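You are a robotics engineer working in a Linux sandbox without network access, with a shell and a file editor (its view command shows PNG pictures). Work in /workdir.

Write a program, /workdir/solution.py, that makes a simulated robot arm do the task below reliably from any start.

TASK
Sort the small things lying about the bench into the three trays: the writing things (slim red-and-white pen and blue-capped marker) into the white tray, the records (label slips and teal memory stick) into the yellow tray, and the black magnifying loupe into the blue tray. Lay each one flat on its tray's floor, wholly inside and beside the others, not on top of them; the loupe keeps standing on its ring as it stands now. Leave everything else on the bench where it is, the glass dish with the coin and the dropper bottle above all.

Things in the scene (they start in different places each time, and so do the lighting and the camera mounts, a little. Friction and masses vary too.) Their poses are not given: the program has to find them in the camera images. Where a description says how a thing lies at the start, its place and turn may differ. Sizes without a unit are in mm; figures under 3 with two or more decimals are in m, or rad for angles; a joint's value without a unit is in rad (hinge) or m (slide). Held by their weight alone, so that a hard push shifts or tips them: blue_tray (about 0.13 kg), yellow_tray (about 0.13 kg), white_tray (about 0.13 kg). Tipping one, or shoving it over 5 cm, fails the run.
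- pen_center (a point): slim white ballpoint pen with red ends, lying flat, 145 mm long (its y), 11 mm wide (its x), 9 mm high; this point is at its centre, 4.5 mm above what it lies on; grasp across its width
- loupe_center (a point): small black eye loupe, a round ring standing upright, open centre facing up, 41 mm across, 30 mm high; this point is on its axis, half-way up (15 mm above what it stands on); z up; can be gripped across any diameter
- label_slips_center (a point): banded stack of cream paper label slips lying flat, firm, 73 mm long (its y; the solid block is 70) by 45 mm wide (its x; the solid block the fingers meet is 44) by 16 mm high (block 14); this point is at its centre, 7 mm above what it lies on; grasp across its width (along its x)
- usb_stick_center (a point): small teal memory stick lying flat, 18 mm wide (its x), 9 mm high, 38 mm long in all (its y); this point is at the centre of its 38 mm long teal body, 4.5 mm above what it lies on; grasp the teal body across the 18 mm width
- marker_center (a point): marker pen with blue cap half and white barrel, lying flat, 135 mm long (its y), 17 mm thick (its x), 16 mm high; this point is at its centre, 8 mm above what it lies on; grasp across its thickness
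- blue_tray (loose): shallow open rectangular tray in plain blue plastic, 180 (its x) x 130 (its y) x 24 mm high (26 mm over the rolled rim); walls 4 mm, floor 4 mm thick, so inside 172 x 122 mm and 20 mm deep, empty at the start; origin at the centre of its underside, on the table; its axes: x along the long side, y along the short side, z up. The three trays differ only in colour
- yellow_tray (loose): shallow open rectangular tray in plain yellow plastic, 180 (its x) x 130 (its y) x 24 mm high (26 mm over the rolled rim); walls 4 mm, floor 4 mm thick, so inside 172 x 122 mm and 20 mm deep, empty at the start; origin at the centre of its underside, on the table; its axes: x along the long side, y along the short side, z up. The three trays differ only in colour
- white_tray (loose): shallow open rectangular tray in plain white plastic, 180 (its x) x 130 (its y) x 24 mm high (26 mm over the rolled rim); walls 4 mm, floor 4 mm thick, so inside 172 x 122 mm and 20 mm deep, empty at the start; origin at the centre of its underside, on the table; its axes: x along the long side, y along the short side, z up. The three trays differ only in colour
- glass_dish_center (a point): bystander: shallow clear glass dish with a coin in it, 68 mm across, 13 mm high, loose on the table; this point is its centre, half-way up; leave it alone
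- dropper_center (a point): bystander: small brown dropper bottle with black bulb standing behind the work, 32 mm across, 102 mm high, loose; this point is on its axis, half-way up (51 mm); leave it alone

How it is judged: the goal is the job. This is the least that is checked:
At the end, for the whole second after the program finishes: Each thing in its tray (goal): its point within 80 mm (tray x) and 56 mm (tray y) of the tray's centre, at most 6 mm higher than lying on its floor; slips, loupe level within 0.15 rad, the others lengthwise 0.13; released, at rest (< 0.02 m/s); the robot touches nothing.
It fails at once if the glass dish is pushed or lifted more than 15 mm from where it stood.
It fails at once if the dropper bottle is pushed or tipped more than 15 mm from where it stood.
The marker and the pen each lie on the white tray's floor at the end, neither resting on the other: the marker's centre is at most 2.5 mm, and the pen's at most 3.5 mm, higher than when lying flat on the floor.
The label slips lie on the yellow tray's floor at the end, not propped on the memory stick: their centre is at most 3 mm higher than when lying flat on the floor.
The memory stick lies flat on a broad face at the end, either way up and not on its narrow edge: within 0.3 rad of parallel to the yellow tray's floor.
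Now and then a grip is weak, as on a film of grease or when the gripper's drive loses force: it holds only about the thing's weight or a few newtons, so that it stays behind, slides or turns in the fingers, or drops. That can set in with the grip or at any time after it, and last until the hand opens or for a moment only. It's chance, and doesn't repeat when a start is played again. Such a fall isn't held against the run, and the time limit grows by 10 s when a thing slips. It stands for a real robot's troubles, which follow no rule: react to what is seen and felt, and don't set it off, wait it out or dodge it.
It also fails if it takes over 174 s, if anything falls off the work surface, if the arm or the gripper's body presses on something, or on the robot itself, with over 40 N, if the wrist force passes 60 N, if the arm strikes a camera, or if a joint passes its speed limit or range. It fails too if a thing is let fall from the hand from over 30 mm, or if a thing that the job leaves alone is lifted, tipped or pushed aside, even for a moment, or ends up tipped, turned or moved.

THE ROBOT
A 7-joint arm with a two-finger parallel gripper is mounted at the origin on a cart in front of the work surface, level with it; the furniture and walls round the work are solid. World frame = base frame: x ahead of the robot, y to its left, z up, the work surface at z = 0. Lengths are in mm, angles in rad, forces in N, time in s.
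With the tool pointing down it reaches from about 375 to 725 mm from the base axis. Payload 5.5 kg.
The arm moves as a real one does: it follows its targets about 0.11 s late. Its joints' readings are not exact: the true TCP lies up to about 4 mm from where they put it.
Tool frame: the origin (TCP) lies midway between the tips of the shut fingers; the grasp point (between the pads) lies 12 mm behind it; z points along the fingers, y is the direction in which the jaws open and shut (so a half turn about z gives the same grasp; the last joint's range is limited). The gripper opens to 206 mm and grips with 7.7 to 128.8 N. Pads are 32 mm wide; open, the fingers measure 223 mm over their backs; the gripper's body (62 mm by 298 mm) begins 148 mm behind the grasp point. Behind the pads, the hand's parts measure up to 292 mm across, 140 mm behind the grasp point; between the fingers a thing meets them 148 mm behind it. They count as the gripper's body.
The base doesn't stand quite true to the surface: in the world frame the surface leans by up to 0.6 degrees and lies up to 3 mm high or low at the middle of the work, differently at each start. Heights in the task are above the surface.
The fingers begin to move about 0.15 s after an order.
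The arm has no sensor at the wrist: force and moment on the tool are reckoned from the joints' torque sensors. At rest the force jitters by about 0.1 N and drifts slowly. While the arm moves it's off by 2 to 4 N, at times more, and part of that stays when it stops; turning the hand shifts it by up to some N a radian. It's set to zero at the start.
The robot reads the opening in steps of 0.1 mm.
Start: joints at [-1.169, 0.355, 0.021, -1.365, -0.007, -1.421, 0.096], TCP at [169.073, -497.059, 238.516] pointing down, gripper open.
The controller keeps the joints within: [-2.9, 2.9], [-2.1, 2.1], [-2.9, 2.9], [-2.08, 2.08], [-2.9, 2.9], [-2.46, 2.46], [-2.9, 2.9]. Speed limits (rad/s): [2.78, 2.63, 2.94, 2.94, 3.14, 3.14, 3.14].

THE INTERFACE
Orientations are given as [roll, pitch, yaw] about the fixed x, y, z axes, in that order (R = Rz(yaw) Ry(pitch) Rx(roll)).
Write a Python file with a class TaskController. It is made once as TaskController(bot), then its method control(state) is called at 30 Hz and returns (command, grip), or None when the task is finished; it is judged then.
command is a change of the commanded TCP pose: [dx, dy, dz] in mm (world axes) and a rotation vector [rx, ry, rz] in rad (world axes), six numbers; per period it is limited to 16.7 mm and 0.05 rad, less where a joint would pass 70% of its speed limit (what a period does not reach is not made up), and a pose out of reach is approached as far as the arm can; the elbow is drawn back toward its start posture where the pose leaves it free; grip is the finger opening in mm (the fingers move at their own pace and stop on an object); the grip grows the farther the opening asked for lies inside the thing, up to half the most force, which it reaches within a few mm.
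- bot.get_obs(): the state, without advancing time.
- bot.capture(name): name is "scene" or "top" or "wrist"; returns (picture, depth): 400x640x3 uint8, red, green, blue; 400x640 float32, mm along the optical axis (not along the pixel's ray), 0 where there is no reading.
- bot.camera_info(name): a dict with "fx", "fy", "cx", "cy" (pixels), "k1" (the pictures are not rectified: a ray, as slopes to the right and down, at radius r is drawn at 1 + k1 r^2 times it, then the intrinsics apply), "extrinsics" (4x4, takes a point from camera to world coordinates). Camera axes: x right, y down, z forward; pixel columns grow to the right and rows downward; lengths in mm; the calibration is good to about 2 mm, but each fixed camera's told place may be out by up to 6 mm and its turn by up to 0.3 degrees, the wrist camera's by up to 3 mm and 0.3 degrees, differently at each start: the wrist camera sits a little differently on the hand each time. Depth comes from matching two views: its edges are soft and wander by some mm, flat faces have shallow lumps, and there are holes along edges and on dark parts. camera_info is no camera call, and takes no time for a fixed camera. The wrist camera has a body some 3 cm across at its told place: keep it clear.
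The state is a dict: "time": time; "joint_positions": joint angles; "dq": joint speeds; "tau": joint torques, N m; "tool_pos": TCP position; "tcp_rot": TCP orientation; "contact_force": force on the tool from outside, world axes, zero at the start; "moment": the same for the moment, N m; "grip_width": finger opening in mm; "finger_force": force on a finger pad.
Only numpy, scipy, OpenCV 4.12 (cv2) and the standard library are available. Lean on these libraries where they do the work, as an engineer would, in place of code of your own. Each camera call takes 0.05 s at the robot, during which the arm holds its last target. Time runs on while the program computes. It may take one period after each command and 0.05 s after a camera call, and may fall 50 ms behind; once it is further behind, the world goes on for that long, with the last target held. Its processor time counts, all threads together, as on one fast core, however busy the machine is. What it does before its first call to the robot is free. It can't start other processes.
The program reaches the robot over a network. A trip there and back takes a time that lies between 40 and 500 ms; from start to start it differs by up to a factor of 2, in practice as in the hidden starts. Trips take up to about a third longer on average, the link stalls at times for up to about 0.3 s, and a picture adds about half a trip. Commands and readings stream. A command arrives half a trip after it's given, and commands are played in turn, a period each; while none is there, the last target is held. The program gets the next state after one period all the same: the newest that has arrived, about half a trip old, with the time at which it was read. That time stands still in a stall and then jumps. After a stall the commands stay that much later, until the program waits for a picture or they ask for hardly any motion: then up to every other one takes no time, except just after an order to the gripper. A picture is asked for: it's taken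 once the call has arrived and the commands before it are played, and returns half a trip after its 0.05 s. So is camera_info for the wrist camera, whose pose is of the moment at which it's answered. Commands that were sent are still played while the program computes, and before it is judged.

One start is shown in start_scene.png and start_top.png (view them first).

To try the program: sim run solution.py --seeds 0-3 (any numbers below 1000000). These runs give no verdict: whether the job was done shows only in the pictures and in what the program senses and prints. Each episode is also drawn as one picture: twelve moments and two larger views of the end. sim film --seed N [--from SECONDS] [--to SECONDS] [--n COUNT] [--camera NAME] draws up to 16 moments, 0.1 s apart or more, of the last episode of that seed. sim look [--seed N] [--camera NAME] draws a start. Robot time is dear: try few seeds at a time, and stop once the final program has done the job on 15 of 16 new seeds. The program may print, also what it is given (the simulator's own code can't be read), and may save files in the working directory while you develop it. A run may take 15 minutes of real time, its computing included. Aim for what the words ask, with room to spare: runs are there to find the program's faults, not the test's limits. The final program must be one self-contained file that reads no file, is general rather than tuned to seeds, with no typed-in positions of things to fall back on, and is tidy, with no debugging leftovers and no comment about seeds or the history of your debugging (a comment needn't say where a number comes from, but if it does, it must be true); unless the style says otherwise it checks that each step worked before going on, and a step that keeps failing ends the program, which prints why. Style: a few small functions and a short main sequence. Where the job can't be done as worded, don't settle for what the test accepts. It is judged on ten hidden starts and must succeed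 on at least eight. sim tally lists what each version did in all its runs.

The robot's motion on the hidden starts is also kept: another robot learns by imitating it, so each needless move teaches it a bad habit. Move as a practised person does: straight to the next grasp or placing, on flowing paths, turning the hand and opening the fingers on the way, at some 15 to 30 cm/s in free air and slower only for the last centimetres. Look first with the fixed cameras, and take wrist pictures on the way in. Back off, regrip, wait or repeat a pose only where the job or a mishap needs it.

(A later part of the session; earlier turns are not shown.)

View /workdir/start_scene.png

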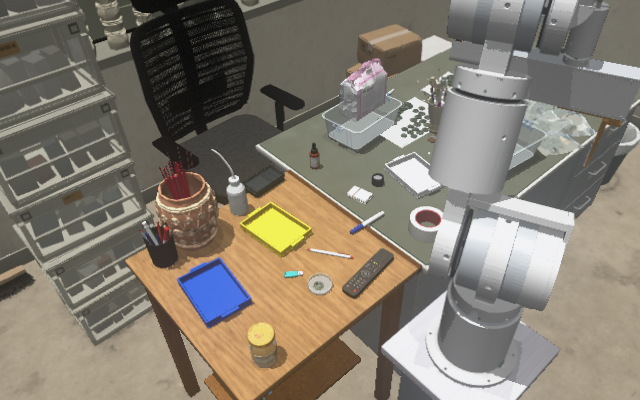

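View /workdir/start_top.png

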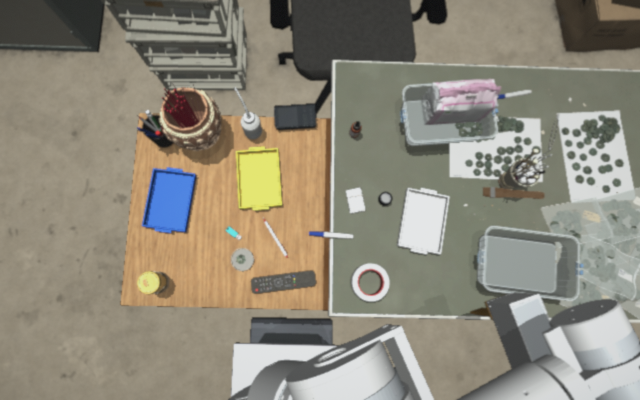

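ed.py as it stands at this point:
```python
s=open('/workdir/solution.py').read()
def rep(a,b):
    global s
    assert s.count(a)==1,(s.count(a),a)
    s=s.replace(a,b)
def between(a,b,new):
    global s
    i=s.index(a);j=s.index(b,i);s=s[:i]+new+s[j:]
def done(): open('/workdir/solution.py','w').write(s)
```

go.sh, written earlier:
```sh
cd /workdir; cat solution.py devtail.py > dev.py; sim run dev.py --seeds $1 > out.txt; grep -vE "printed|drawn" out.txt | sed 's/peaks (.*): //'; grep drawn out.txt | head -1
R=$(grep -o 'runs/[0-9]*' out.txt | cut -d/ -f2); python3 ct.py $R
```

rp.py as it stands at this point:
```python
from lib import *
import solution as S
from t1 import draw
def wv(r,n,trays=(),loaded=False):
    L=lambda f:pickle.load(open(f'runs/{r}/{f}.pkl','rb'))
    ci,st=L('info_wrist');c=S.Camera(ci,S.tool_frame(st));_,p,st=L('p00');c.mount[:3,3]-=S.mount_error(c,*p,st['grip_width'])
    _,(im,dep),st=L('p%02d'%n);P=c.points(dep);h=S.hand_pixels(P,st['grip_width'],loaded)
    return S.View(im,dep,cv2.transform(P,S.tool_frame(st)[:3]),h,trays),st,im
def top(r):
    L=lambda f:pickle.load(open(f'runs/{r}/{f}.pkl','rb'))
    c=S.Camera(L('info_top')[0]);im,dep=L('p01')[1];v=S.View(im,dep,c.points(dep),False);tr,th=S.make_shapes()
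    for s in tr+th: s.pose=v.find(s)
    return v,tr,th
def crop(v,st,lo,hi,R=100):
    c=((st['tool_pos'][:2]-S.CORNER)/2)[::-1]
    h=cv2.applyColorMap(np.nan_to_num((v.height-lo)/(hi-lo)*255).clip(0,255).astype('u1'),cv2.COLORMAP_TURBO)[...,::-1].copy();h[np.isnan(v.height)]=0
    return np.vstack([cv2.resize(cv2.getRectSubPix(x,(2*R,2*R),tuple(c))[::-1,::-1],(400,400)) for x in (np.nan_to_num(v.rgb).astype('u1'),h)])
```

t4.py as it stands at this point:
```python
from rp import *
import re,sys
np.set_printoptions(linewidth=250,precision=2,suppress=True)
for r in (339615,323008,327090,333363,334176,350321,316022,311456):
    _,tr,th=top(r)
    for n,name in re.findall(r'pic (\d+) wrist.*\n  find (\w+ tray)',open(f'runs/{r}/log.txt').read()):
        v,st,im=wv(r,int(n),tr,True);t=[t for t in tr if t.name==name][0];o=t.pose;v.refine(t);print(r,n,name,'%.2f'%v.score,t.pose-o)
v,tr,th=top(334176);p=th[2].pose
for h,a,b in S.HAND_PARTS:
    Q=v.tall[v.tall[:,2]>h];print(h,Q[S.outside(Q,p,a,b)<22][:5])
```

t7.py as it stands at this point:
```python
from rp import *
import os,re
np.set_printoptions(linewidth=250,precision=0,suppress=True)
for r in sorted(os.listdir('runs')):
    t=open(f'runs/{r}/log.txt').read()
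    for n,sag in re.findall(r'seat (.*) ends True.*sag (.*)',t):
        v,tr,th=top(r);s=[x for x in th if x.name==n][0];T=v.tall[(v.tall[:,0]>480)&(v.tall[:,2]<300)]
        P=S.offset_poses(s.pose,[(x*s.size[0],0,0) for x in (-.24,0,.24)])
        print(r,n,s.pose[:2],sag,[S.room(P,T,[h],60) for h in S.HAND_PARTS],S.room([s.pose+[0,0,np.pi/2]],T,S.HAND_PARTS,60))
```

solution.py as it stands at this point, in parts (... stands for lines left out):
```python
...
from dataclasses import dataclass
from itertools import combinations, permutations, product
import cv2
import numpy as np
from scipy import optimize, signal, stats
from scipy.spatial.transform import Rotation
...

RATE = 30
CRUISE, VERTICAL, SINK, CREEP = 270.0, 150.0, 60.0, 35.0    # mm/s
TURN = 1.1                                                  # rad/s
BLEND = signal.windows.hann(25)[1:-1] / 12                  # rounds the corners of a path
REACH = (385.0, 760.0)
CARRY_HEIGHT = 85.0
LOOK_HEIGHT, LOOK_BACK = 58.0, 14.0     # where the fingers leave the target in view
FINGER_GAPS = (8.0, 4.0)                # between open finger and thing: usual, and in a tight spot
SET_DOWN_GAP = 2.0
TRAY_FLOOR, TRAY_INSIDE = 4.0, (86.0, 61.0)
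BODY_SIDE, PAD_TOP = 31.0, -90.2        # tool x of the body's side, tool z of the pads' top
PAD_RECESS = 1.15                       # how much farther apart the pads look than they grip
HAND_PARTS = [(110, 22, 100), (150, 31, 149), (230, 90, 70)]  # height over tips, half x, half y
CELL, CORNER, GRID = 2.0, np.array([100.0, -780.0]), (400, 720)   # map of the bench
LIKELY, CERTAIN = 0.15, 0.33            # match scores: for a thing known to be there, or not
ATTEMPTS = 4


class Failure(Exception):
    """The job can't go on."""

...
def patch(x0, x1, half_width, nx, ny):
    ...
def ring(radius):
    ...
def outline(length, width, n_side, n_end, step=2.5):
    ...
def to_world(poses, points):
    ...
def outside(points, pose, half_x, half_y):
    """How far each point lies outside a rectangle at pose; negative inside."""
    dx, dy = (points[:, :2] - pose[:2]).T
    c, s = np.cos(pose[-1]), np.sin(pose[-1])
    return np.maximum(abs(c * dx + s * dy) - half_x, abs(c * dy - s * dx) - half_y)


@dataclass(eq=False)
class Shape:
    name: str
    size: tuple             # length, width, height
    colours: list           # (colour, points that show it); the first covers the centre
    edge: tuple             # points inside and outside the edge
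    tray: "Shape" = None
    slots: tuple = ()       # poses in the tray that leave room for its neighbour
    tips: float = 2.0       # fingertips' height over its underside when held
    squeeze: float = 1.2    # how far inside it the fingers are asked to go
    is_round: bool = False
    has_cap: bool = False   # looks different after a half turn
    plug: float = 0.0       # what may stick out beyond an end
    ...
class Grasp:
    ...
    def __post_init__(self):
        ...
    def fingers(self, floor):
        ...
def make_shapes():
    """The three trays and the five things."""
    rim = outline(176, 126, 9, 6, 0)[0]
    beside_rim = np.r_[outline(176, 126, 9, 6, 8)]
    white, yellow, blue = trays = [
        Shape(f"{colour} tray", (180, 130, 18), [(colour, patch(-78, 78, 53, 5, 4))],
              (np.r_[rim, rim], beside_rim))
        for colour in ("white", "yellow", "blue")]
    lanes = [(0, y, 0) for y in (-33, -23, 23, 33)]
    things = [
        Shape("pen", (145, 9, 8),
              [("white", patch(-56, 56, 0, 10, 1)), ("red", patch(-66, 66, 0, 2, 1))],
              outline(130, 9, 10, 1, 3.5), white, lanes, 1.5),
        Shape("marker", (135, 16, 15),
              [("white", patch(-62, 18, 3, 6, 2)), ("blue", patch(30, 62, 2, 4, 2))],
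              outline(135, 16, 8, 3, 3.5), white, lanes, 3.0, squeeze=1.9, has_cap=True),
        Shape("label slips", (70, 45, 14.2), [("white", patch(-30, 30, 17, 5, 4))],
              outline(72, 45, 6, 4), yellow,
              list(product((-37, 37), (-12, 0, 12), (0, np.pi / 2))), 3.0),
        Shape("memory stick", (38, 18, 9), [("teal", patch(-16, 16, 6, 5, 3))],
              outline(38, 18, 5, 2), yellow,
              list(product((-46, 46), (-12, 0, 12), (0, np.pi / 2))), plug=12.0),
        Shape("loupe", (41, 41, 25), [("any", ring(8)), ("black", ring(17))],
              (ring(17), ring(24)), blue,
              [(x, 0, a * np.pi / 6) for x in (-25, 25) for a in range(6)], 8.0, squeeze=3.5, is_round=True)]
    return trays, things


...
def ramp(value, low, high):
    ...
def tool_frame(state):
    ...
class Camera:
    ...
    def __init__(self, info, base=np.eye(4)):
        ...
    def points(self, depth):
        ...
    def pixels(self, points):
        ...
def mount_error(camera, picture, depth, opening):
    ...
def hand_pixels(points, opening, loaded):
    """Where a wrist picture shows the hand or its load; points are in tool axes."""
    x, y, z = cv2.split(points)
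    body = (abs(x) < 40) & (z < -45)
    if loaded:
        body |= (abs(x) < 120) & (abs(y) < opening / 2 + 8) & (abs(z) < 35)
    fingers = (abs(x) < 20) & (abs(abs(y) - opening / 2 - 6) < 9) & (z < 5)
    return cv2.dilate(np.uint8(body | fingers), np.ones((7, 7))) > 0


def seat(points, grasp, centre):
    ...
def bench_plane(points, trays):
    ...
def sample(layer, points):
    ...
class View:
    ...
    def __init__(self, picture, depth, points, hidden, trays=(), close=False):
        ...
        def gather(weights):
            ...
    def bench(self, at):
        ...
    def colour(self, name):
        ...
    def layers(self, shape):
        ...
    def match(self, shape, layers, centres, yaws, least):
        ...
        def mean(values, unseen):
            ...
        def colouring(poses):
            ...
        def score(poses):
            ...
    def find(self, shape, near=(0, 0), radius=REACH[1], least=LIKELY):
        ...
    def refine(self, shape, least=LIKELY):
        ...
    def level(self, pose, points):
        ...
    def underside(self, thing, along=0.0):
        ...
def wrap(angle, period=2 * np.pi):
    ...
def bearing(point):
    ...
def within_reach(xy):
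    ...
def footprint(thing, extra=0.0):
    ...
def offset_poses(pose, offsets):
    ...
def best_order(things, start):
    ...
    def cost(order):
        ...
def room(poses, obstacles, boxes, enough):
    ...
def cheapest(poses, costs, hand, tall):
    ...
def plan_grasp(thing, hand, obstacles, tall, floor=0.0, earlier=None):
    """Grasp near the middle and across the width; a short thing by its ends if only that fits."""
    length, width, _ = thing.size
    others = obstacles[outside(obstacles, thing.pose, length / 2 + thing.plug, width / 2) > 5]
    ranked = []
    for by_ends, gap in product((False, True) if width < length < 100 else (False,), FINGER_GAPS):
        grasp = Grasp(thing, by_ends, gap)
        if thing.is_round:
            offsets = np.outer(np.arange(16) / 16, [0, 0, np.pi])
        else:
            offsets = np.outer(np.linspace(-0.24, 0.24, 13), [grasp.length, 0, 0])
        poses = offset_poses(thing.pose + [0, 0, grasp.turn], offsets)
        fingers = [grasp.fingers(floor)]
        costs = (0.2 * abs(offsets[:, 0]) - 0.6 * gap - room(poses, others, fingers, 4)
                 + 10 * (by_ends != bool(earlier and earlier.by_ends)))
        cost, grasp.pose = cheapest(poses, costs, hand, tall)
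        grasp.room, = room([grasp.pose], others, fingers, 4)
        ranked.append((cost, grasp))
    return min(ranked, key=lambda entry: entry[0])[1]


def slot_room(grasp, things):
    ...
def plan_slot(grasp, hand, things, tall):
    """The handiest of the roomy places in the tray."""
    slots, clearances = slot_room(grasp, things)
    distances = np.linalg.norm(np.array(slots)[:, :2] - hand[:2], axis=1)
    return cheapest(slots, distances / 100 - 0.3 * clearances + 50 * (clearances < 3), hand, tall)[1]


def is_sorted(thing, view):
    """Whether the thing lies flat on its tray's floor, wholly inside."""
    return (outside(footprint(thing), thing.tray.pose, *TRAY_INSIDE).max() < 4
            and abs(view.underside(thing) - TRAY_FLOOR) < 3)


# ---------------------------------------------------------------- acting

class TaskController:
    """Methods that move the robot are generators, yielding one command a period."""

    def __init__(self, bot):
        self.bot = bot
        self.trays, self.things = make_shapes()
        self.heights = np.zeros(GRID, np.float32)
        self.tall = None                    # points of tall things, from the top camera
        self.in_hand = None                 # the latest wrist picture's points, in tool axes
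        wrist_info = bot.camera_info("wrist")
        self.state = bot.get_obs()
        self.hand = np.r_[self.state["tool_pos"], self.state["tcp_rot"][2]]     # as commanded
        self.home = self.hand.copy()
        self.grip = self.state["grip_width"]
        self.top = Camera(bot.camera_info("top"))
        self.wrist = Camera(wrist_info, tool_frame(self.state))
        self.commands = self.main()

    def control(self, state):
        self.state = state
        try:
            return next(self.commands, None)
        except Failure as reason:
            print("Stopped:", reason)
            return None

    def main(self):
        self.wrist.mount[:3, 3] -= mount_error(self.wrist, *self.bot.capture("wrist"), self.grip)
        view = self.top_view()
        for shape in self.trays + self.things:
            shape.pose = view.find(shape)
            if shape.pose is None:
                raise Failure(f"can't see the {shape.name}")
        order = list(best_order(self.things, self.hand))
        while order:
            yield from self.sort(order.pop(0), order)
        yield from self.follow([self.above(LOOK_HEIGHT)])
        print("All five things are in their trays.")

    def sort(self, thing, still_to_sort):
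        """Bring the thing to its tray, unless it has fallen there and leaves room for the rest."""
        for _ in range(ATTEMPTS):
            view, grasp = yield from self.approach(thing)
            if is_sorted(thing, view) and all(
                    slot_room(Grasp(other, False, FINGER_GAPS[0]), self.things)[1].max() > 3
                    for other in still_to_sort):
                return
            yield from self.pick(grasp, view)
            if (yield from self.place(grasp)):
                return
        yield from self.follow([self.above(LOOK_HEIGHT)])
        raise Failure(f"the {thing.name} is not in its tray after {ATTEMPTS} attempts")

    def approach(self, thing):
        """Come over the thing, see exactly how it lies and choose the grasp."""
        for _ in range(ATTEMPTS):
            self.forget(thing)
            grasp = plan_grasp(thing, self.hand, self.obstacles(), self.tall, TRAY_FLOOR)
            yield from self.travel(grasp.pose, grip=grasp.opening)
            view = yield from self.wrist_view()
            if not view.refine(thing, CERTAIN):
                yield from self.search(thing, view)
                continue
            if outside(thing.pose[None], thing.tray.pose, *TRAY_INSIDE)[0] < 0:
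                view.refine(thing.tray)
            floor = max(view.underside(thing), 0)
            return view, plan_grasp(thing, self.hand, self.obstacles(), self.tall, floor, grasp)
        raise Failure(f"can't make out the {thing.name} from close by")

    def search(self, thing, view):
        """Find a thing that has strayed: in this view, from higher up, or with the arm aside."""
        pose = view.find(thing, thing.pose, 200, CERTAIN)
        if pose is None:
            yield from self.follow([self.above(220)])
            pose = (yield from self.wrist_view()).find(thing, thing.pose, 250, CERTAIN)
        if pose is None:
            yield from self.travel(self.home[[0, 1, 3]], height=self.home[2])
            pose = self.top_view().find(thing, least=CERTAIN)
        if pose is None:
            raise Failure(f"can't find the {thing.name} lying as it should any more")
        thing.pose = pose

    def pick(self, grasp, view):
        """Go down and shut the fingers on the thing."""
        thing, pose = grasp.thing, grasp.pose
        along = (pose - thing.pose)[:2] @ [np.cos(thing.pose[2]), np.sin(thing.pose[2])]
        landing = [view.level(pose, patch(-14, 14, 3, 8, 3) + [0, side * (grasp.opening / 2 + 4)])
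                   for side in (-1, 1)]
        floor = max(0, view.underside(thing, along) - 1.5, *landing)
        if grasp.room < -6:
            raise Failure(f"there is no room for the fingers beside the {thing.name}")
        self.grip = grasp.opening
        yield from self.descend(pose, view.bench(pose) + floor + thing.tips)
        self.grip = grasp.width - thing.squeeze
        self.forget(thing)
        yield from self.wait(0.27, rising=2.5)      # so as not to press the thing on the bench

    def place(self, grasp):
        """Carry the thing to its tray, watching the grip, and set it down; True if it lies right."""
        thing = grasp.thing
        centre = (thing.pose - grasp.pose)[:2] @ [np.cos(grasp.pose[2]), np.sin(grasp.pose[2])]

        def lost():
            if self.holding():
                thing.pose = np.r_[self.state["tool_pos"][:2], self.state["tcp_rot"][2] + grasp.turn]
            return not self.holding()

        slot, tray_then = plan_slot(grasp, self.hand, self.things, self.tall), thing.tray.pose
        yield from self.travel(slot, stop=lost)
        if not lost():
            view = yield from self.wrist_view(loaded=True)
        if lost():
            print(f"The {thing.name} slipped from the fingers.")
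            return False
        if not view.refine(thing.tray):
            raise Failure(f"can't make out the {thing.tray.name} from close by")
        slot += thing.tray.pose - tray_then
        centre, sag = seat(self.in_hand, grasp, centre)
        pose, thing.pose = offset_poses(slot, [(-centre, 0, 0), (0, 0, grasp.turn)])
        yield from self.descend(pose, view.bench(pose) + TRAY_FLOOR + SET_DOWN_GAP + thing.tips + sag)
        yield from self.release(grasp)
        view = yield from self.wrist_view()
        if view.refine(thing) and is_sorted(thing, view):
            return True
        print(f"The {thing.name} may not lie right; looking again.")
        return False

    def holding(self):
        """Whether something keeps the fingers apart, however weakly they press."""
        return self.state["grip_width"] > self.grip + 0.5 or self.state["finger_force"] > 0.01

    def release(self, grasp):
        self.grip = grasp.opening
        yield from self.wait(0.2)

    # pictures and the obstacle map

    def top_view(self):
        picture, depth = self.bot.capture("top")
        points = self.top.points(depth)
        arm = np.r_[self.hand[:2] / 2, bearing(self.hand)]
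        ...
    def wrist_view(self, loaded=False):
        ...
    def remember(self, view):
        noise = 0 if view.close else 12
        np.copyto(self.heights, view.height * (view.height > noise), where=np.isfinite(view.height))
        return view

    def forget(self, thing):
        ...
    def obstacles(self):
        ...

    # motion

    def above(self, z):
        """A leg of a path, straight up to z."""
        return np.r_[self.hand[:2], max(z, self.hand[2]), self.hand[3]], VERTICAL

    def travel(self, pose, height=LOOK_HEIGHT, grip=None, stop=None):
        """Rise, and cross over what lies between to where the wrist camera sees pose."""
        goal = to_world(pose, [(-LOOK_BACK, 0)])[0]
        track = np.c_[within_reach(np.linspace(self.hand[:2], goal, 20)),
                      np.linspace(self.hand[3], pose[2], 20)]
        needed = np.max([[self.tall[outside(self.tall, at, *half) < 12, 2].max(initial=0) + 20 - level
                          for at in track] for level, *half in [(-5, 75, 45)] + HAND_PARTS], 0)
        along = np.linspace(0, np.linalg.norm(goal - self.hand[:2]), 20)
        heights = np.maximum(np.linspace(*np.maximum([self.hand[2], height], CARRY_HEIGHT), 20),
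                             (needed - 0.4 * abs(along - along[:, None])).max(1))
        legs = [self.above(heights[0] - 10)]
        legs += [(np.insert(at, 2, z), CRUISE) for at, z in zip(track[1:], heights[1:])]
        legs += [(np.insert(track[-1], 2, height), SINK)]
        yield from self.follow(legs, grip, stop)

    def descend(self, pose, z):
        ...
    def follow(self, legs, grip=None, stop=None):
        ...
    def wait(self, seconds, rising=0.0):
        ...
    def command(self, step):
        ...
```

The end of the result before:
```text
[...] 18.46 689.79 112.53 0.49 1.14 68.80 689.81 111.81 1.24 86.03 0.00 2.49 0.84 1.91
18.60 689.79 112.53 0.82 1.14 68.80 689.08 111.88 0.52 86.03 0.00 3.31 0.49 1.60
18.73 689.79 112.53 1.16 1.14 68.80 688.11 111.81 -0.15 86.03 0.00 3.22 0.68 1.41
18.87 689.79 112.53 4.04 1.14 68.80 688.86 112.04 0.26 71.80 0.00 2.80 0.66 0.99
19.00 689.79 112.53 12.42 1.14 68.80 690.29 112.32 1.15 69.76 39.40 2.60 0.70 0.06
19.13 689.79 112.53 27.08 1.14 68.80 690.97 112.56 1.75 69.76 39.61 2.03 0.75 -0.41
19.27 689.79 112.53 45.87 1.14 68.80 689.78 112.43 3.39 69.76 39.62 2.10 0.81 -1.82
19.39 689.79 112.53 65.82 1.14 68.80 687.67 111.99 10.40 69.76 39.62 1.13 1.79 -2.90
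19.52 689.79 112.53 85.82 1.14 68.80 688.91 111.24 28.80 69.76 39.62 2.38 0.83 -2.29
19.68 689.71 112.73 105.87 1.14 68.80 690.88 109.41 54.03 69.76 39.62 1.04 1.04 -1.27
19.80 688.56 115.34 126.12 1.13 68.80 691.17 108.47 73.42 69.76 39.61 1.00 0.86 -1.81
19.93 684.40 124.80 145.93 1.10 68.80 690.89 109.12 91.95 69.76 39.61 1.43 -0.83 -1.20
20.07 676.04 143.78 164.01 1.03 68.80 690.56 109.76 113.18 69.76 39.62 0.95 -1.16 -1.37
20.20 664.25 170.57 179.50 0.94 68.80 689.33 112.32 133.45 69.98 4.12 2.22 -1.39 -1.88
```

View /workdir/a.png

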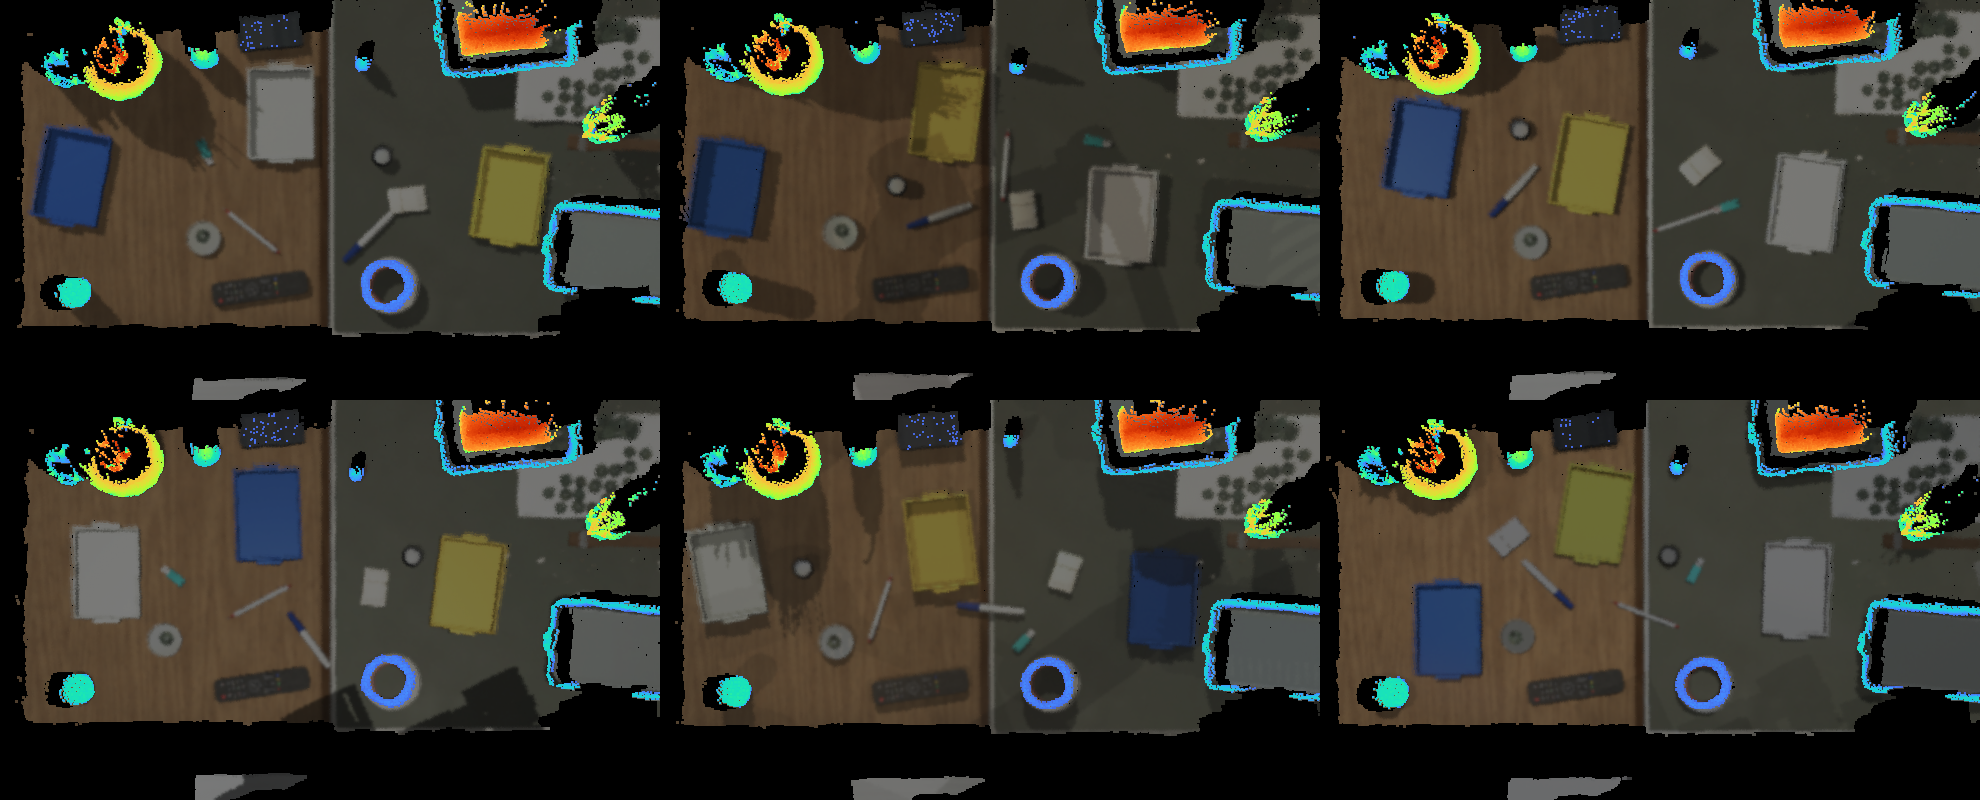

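```bash
cd /workdir; cat > t9.py <<'E'
from rp import *
import os,re
class B:
    def __init__(s,r): s.L=lambda f:pickle.load(open(f'runs/{r}/{f}.pkl','rb'));s.n=0
    def camera_info(s,n): return s.L('info_'+n)[0]
    def get_obs(s): return s.L('p%02d'%s.n)[2]
    def capture(s,n): return s.L('p%02d'%s.n)[1]
o=[]
for r in '317832 327090 331648'.split():
    b=B(r);c=S.TaskController(b);c.wrist.mount[:3,3]-=S.mount_error(c.wrist,*b.capture(0),c.grip);b.n=1;v=c.top_view()
    for s in c.trays+c.things: s.pose=v.find(s)
    N=int(re.search(r'pic (\d+) wrist.*\n  find label',open(f'runs/{r}/log.txt').read())[1])
    for b.n in range(2,N):
        c.hand[2]=b.get_obs()['tool_pos'][2];list(c.wrist_view(b.get_obs()['finger_force']>0))
    o.append(cv2.applyColorMap((c.heights*8).clip(0,255).astype('u1'),cv2.COLORMAP_TURBO)[::-1,::-1,::-1][:,60:])
    s=c.things[2];c.forget(s);print(S.plan_grasp(s,c.hand,c.obstacles(),c.tall,4).by_ends)
save('a.png',np.hstack(o))
E
python3 t9.py; cp a.png b.png; cat > e4.py <<'E'
from ed import *
rep("        np.copyto(self.heights, view.height * (view.height > noise), where=np.isfinite(view.height))",
"""        well_seen = cv2.erode(np.uint8(np.isfinite(view.height)), np.ones((5, 5))) > 0
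        np.copyto(self.heights, view.height * (view.height > noise), where=well_seen)""")
rep("    return cv2.dilate(np.uint8(body | fingers), np.ones((7, 7))) > 0","    return cv2.dilate(cv2.dilate(np.uint8(body), np.ones((5, 5))) | fingers, np.ones((7, 7))) > 0")
done()
E
python3 e4.py; python3 t9.py; python3 -c "
import cv2,numpy as np;cv2.imwrite('a.png',np.vstack([cv2.imread('b.png'),cv2.imread('a.png')]))"
```

View /workdir/a.png

```text
True
True
True
True
True
True
```

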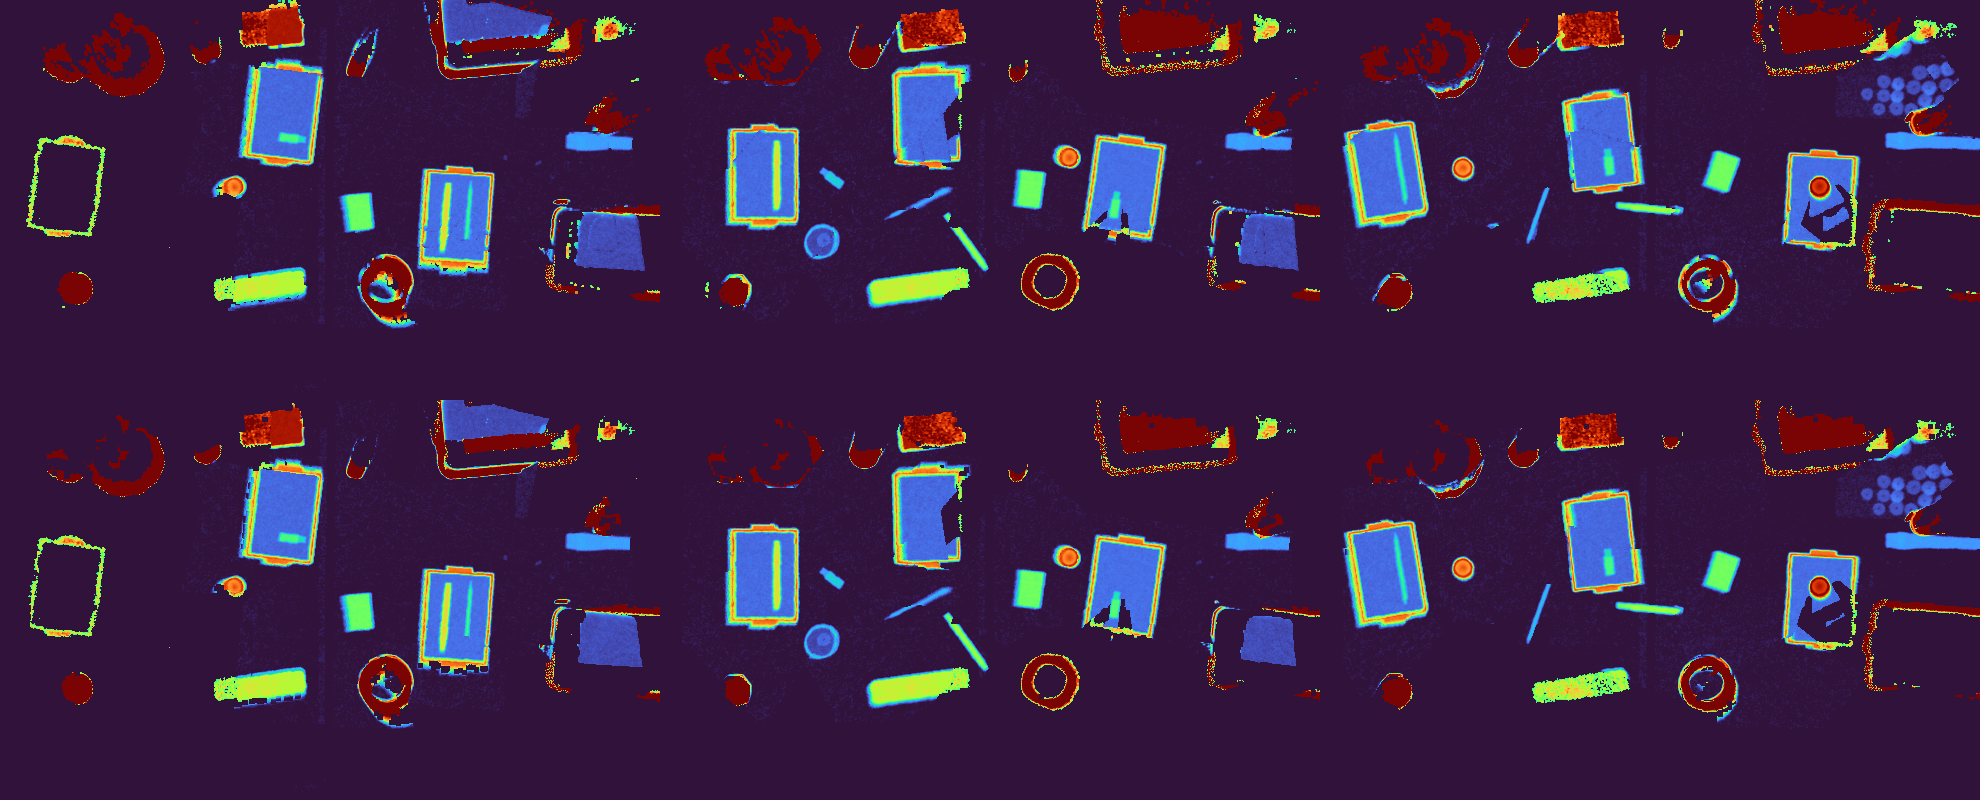

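```bash
cd /workdir; cat > e5.py <<'E'
from ed import *
between("        well_seen =","        return view","        np.copyto(self.heights, view.height * (view.height > noise), where=np.isfinite(view.height))\n")
rep("    others = obstacles[outside(obstacles, thing.pose, length / 2 + thing.plug, width / 2) > 5]","    slack = 5 if earlier else 18            # how far the thing may lie from where it is believed\n    others = obstacles[outside(obstacles, thing.pose, length / 2 + thing.plug, width / 2) > slack]")
rep("58.0, 14.0","58.0, 20.0")
rep("def travel(self, pose, height=LOOK_HEIGHT, grip=None, stop=None):","def travel(self, pose, height=LOOK_HEIGHT, grip=None, load=0.0, stop=None):")
rep("[(-5, 75, 45)]","[(-5, max(load / 2, 25), 50)]")
rep("self.travel(slot, stop=lost)","self.travel(slot, load=grasp.length, stop=lost)")
rep('sees pose."""','sees pose.\n\n        load is the length of what is carried."""')
done()
E
python3 e5.py && python3 t9.py && cat > droptail.py <<'E'
class TaskController(TaskController):
    dropped=()
    def place(s,g):
        gen=super().place(g); a=s.hand[:2].copy(); rng=np.random.default_rng(int(abs(a[0])*10)); d=rng.uniform(.15,.85)*np.linalg.norm(g.thing.tray.pose[:2]-a); go=g.thing not in s.dropped and rng.random()<.7
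        s.dropped+=(g.thing,); n=0
        while True:
            try: c,w=next(gen)
            except StopIteration as e: return e.value
            if go and n<7 and np.linalg.norm(s.hand[:2]-a)>d and s.hand[2]>70:
                if n==0: say('DROP',g.thing.name,s.hand)
                n+=1; w+=6
            yield c,w
E
sed 's/devtail.py >/devtail.py droptail.py >/' go.sh > drop.sh; bash drop.sh 30-33
```

```text
False
False
False
seed 30: ran (20.6 s, 0.68 s of it while the program computed)
  {'wrist_N': 4.57, 'joint_speed': 0.28}
    /workdir/runs/295879
    The memory stick slipped from the fingers.
    Stopped: can't find the memory stick lying as it should any more
seed 31: ran (82.58 s, 1.41 s of it while the program computed)
  {'wrist_N': 23.72, 'joint_speed': 0.48}
    /workdir/runs/296749
    The marker slipped from the fingers.
    The pen slipped from the fingers.
    The label slips slipped from the fingers.
    The loupe slipped from the fingers.
    The loupe may not lie right; looking again.
    The loupe may not lie right; looking again.
    The loupe may not lie right; looking again.
    Stopped: the loupe is not in its tray after 4 attempts
seed 32: ran (80.73 s, 1.13 s of it while the program computed)
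  {'wrist_N': 23.45, 'joint_speed': 0.42}
    /workdir/runs/327025
    The label slips slipped from the fingers.
    The loupe slipped from the fingers.
    The memory stick slipped from the fingers.
    Stopped: can't find the memory stick lying as it should any more
seed 33: stopped at 14.17 s: the force at the wrist passed 60 N (14.17 s, 0.38 s of it while the program computed)
  {'wrist_N': 65.7, 'joint_speed': 0.37}
    /workdir/runs/350731
    The loupe slipped from the fingers.
4 run
seed 30 drawn, picture: /workdir/pics/film_74_30.png
296749 [  76.08  509.   -445.91   25.27   -0.93   37.5   508.98 -446.35    9.34   39.27   64.55   -3.28    6.06   26.16] -1.18
296749 [ 32.99 636.58 243.06  16.    -0.21  43.8  636.53 242.5    3.04  44.73  41.52  -6.47  -0.37  18.72] -1.17
296749 [  67.32  503.44 -437.96   14.86   -0.56   37.5   503.91 -436.79    8.34   39.7    64.47   -0.87    2.93   12.38] -1.21
327025 [  56.7   584.04 -256.19   48.06   -0.23   37.5   584.91 -257.73    8.45   38.73   53.83   -2.05    4.16   23.69] -1.34
327025 [  39.67  532.49 -302.6     3.32   -1.57   68.8   531.5  -302.63    0.45   86.03   11.67   -1.35    1.84   23.52] -1.36
```

```bash
cd /workdir; for r in 295879 296749 327025 350731; do echo == $r; grep -A9 DROP runs/$r/log.txt | cut -c1-130; done; python3 -c "
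import cv2,numpy as np
a=[cv2.imread(f'pics/film_74_{k}.png')[675:] for k in range(30,34)];cv2.imwrite('a.png',np.vstack(a))"
```

View /workdir/a.png

```text
== 295879
DROP memory stick [515.   186.64  84.63  -0.11]
pic 3 wrist t 12.42 [478.53 239.    58.56] w 34.0 f 0.0
  find memory stick 0.26 None d None under 0.0 
  find memory stick 0.26 None d None under 0.0 
pic 4 wrist t 14.88 [478.21 238.85 219.85] w 34.0 f 0.0
  find memory stick 0.24 None d None under 0.0 
pic 5 top t 19.18 [ 164.65 -477.02  236.95] w 34.0 f 0.0
  find memory stick 0.20 None d None under 0.0 
== 296749
DROP marker [473.76 -48.46  84.43  -0.95]
pic 3 wrist t 11.98 [462.42  52.59  58.64] w 32.0 f 0.0
  find marker 0.69 [478.71  -5.6    2.44] d [ -0.14 -48.69   3.03] under 4.4 bench -1.3
descend [478.71  -5.6   -0.7 ] 4.6 from [462.14  54.08  58.    -0.58]
pic 4 wrist t 17.07 [482.19 230.58  57.95] w 14.9 f 34.9
  find white tray 0.61 [487.6  254.32   0.18] d [-10.69  -3.85  -0.01] under 4.0 bench -0.0
  seat marker ends False gap 8.0 room 4.0 centre 0.0 -> 0.0 sag 3.3
descend [491.97 231.74   0.18] 12.3 from [483.03 231.79  58.     0.19]
pic 5 wrist t 19.07 [492.18 231.34  12.63] w 32.0 f 0.0
  find marker 0.50 [490.07 230.14   3.34] d [-1.91 -1.6   3.16] under 4.4 bench 0.0
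--
DROP pen [460.49 206.35  84.9    0.45]
pic 7 wrist t 28.28 [445.3  267.17  57.8 ] w 25.0 f 0.0
  find pen 0.54 [465.51 278.21   0.46] d [0.02 7.03 0.24] under 4.1 bench -0.9
  find white tray 0.59 [488.84 250.68   0.18] d [ 1.25 -3.64  0.  ] under 4.2 bench -0.8
pic 8 wrist t 30.93 [634.06 249.21  57.02] w 61.0 f 0.0
  find label slips 0.75 [653.01 239.52   2.93] d [-12.04  -3.46   0.01] under -0.2 bench 0.7
descend [636.58 243.06  -0.21] 3.7 from [634.6  249.8   58.    -0.22]
DROP label slips [627.58 148.6   84.95  -0.19]
pic 9 wrist t 37.51 [597.64  58.7   58.58] w 53.0 f 0.0
  find label slips 0.69 [634.99  89.03   0.17] d [17.98 33.51  0.33] under -0.2 bench 0.3
descend [634.99  89.03   0.17] 3.3 from [597.27  58.7   58.    -0.16]
pic 10 wrist t 42.10 [609.6  -38.14  57.91] w 44.7 f 41.0
  find yellow tray 0.65 [656.05 -49.13   3.02] d [-10.19  -3.2    0.01] under 3.9 bench -0.3
  seat label slips ends False gap 8.0 room 4.0 centre -0.0 -> -0.0 sag 0.0
descend [619.42 -43.94  -0.13] 8.6 from [609.8  -37.94  58.    -0.14]
pic 11 wrist t 44.20 [619.4  -44.36   8.81] w 61.0 f 0.0
  find label slips 0.52 [622.33 -44.13   2.99] d [ 2.91 -0.19  3.12] under 3.6 bench -0.4
--
DROP loupe [ 550.55 -340.64   85.      0.1 ]
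pic 13 wrist t 54.08 [ 492.06 -427.46   57.96] w 57.0 f 0.0
  find loupe 0.02 None d None under 0.0 
  find loupe 0.62 [ 527.22 -324.98   -0.  ] d [16.05 94.54 -0.03] under -13.7 bench -1.6
pic 14 wrist t 56.42 [ 508.41 -332.8    58.48] w 57.0 f 0.0
  find loupe 0.73 [ 525.25 -326.88   -0.11] d [-1.97 -1.9  -0.1 ] under -13.6 bench -1.9
descend [ 525.25 -326.88    0.28] 6.2 from [ 508.71 -332.56   58.      0.39]
pic 15 wrist t 60.74 [ 496.76 -447.32   57.86] w 39.3 f 64.4
  find blue tray 0.63 [ 481.32 -443.87   -0.02] d [-10.62   3.19  -0.02] under 4.3 bench -3.1
  seat loupe ends False gap 8.0 room 4.0 centre -0.0 -> -0.0 sag 15.0
== 327025
DROP label slips [ 575.16 -273.64   85.      0.67]
pic 9 wrist t 34.29 [ 512.66 -346.39   57.88] w 61.0 f 0.0
  find label slips 0.26 None d None under 0.0 
  find label slips 0.59 [ 534.61 -295.08    0.  ] d [ 3.84 46.66 -0.3 ] under -0.1 bench -0.2
pic 10 wrist t 36.65 [ 514.81 -294.24   57.44] w 61.0 f 0.0
  find label slips 0.71 [ 532.49 -299.      0.  ] d [-2.12 -3.92 -0.  ] under -0.1 bench -0.5
descend [ 532.49 -302.6    -1.57] 2.6 from [ 514.61 -295.13   58.      0.  ]
pic 11 wrist t 43.63 [ 502.99 -388.21   58.17] w 70.0 f 6.6
  find yellow tray 0.49 [ 482.93 -394.74    0.05] d [-3.63 -5.66 -0.01] under 4.3 bench 0.2
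  seat label slips ends True gap 8.0 room 4.0 centre -3.6 -> -3.6 sag 0.0
--
DROP memory stick [510.19  67.05  85.     0.63]
pic 18 wrist t 73.55 [468.73 -44.84  58.3 ] w 26.0 f 0.0
  find memory stick 0.00 None d None under 0.0 
  find memory stick 0.27 None d None under 0.0 
pic 19 wrist t 76.02 [468.61 -44.83 219.84] w 26.0 f 0.0
  find memory stick 0.21 None d None under 0.0 
pic 20 top t 79.28 [ 164.79 -477.97  237.53] w 26.0 f 0.0
  find memory stick 0.27 None d None under 0.0 
== 350731
DROP loupe [ 475.68 -333.46   83.58   -1.14]
pic 3 wrist t 10.26 [ 465.56 -357.06   58.49] w 57.0 f 0.0
  find loupe 0.02 None d None under 0.0 
  find loupe 0.74 [ 402.91 -412.03   -0.01] d [-70.78 -37.09   1.14] under -9.5 bench -0.3
pic 4 wrist t 12.75 [ 384.99 -400.21   57.72] w 57.0 f 0.0
  find loupe 0.77 [ 403.48 -410.85    0.08] d [0.57 1.18 0.09] under -9.5 bench -0.1
  find blue tray 0.53 [ 454.09 -387.89    3.03] d [-3.67  5.35 -0.01] under 4.1 bench -0.3
descend [ 403.48 -410.85   -0.9 ] 12.1 from [ 386.4  -400.75   58.     -0.6 ]
```

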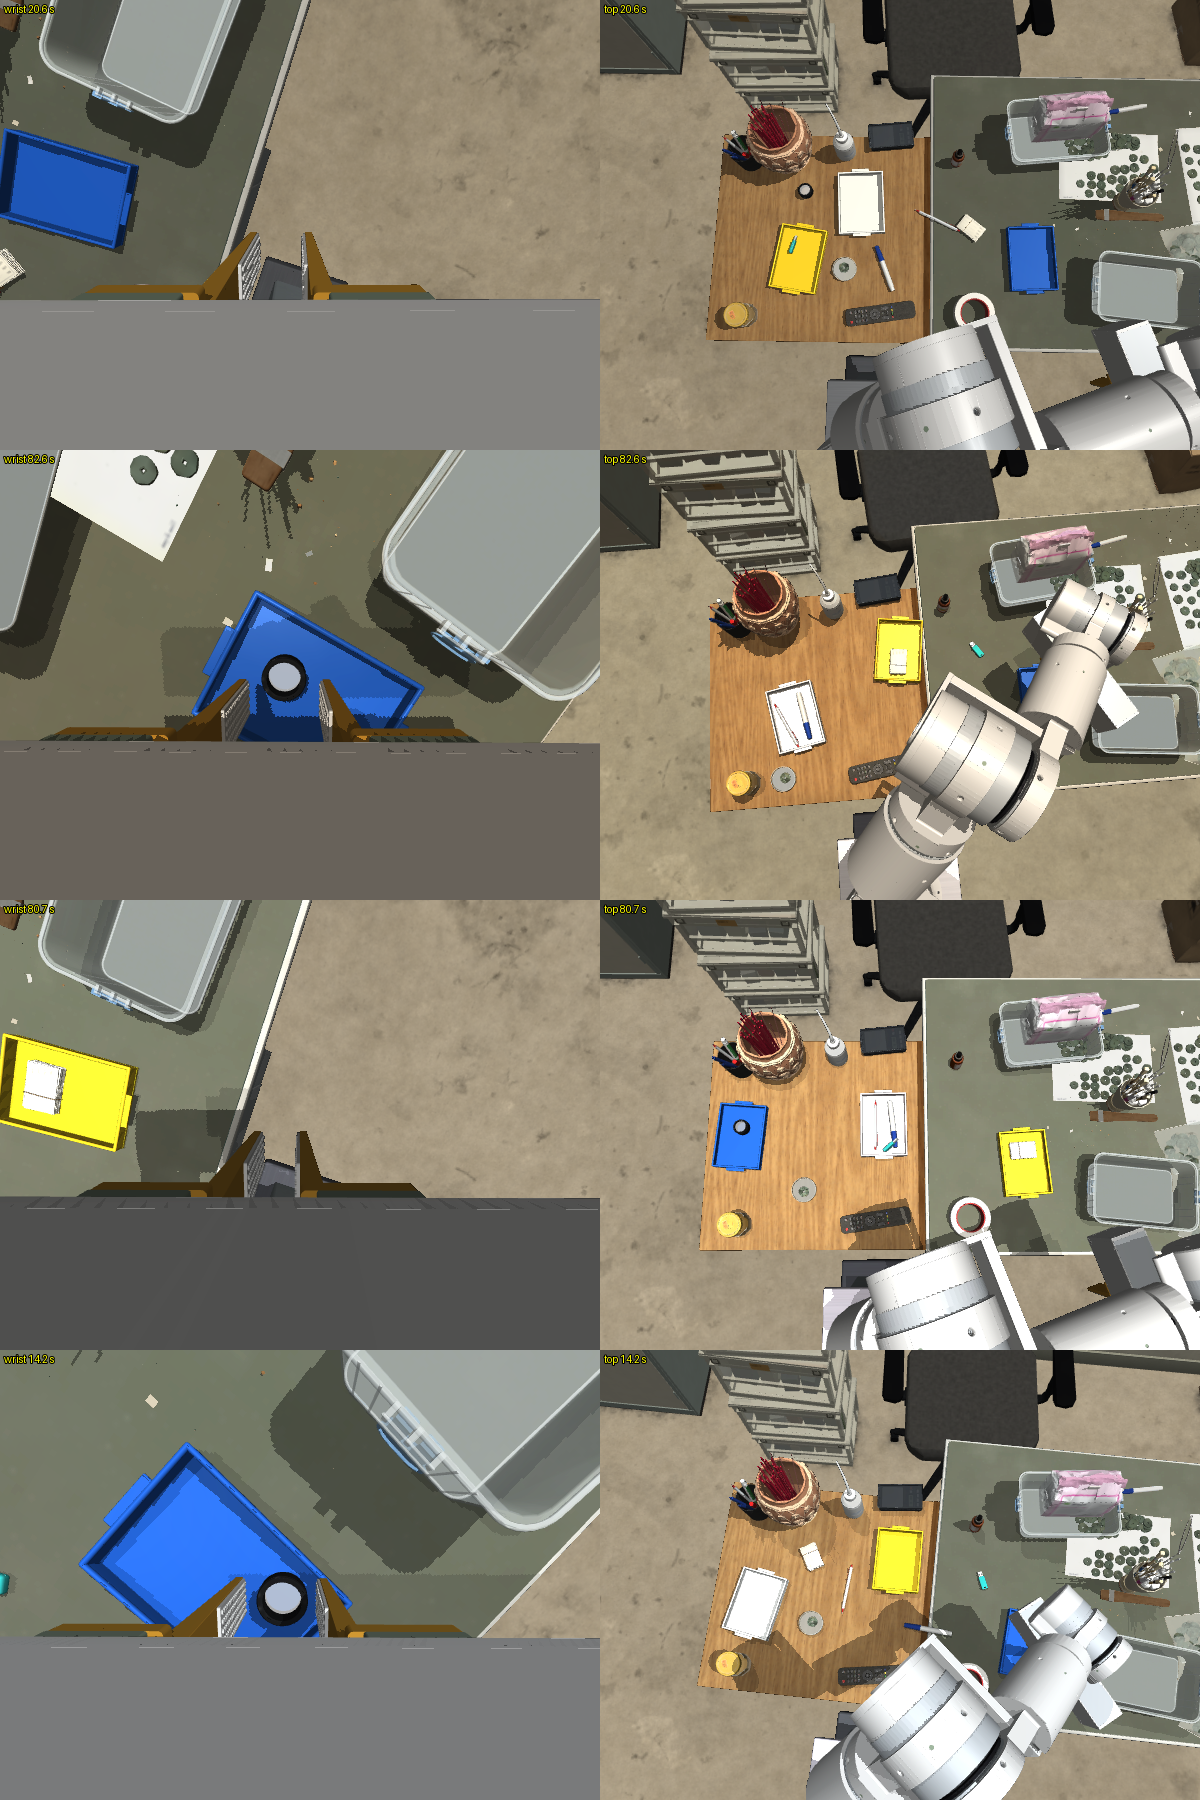

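```bash
cd /workdir; cat > e6.py <<'E'
from ed import *
between("LIKELY, CERTAIN","ATTEMPTS","LIKELY = 0.15                           # least match score of what is known to be there\n")
rep("    plug: float = 0.0 ","    certain: float = 0.35   # a match score that nothing else on the bench reaches\n    plug: float = 0.0 ")
s_=None
rep("a match score that nothing else on the bench reaches","least match score when it may be elsewhere")
rep("plug=12.0)","plug=12.0, certain=0.12)")
rep("thing, CERTAIN","thing, thing.certain");rep("200, CERTAIN","200, thing.certain");rep("250, CERTAIN","250, thing.certain");rep("least=CERTAIN","least=thing.certain")
rep("(135, 16, 15)","(135, 16, 15.3)");rep("TRAY_FLOOR) < 3)","TRAY_FLOOR) < 2.2)")
rep("grasp.room < -6","grasp.room < -4")
rep("def is_sorted",'''def is_on_edge(thing, view):
    """Whether a flat thing stands on a narrow side: too high, and falling away to both sides."""
    _, width, tall = thing.size
    left, middle, right = (view.level(thing.pose, patch(-12, 12, 0, 9, 1) + [0, side * (tall / 2 + 2.5)])
                           for side in (-1, 0, 1))
    return width >= 2 * tall and middle > width - 3 and middle - max(left, right) > 5


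def is_sorted''')
between("            if not view.refine(thing, thing.certain)","        raise Failure(f\"can't make out the {thing.name}",'''            if not view.refine(thing, thing.certain):
                yield from self.search(thing, view)
            elif is_on_edge(thing, view):
                yield from self.tip_over(thing, view)
            elif thing.is_round and view.underside(thing) < -6:     # its lens is at the bottom
                raise Failure(f"the {thing.name} has fallen upside down")
            else:
                if outside(thing.pose[None], thing.tray.pose, *TRAY_INSIDE)[0] < 0:
                    view.refine(thing.tray)
                floor = max(view.underside(thing), 0)
                return view, plan_grasp(thing, self.hand, self.obstacles(), self.tall, floor, grasp)
''')
rep("can't make out the {thing.name} from close by","can't get the {thing.name} in view, lying flat")
rep("can't find the {thing.name} lying as it should any more","can't find the {thing.name} any more")
rep("    def pick(self",'''    def tip_over(self, thing, view):
        """Push a thing that stands on edge onto its face, toward the side with more room."""
        print(f"The {thing.name} stands on its edge; tipping it over.")
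        _, pose = cheapest([thing.pose], 0, self.hand, self.tall)
        sides = offset_poses(pose, [(0, -26, 0), (0, 26, 0)])
        self.forget(thing)
        end = sides[np.argmax(room(sides, self.obstacles(), [(TRAY_FLOOR + 5, 16, 22)], 20))]
        top = view.bench(pose) + view.underside(thing) + thing.size[2]
        self.grip = thing.size[2] + 2 * FINGER_GAPS[0]
        yield from self.descend(pose, top - 5)
        yield from self.follow([(np.insert(end, 2, top - 3), CREEP)])

    def pick(self''')
rep("        yield from self.release(grasp)\n","        self.grip = grasp.opening\n        yield from self.wait(0.2)\n")
between("    def release(","    # pictures and","")
done()
E
python3 e6.py && sed -i "s/and rng.random()<.7/and g.thing.name!='loupe'/; s/^class TaskController(TaskController):/&\n    def sort(s,t,r):\n        if t.name in ('memory stick',): yield from super().sort(t,r)/" droptail.py && cat >> droptail.py <<'E'
E
cat > edgetail.py <<'E'
class TaskController(TaskController):
    def sort(s,t,r):
        if t.name!='memory stick': return
        v,g=yield from s.approach(t); yield from s.pick(g,v); yield from s.follow([s.above(70)])
        slot=plan_slot(g,s.hand,s.things,s.tall); slot[:2]=t.tray.pose[:2]; yield from s.travel(slot,height=50)
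        s.grip=g.opening; yield from s.wait(.6); t.pose=np.r_[slot[:2],slot[2]+g.turn]
        yield from super().sort(t,r)
E
rm edgetail.py; bash drop.sh 30,32,34-39
```

```text
seed 30: ran (31.77 s, 0.77 s of it while the program computed)
  {'wrist_N': 2.37, 'joint_speed': 0.24}
    /workdir/runs/295879
    The memory stick slipped from the fingers.
    The memory stick slipped from the fingers.
    The memory stick slipped from the fingers.
    The memory stick stands on its edge; tipping it over.
    The memory stick slipped from the fingers.
    Stopped: the memory stick is not in its tray after 4 attempts
seed 32: ran (32.31 s, 0.63 s of it while the program computed)
  {'wrist_N': 19.15, 'joint_speed': 0.2}
    /workdir/runs/327025
    The memory stick slipped from the fingers.
    The memory stick stands on its edge; tipping it over.
    All five things are in their trays.
seed 34: ran (12.26 s, 0.75 s of it while the program computed)
  {'wrist_N': 2.2, 'joint_speed': 0.16}
    /workdir/runs/342890
    The memory stick slipped from the fingers.
    All five things are in their trays.
seed 35: ran (16.26 s, 0.72 s of it while the program computed)
  {'wrist_N': 4.35, 'joint_speed': 0.18}
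    /workdir/runs/336284
    The memory stick slipped from the fingers.
    Stopped: there is no room for the fingers beside the memory stick
seed 36: ran (12.72 s, 0.61 s of it while the program computed)
  {'wrist_N': 1.73, 'joint_speed': 0.28}
    /workdir/runs/318991
    The memory stick slipped from the fingers.
    All five things are in their trays.
seed 37: ran (28.57 s, 0.63 s of it while the program computed)
  {'wrist_N': 2.32, 'joint_speed': 0.31}
    /workdir/runs/345792
    The memory stick slipped from the fingers.
    The memory stick stands on its edge; tipping it over.
    The memory stick stands on its edge; tipping it over.
    The memory stick stands on its edge; tipping it over.
    Stopped: can't get the memory stick in view, lying flat
seed 38: ran (21.85 s, 0.62 s of it while the program computed)
  {'wrist_N': 10.31, 'joint_speed': 0.19}
    /workdir/runs/314168
    The memory stick slipped from the fingers.
    All five things are in their trays.
seed 39: ran (24.42 s, 0.61 s of it while the program computed)
  {'wrist_N': 4.28, 'joint_speed': 0.37}
    /workdir/runs/318898
    The memory stick slipped from the fingers.
    All five things are in their trays.
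8 run
seed 30 drawn, picture: /workdir/pics/film_82_30.png
327025 [  28.73  525.49 -379.48    7.26    0.06   34.    524.94 -379.97    9.04   18.19   59.3    -0.3     3.61   17.25] -1.3
```

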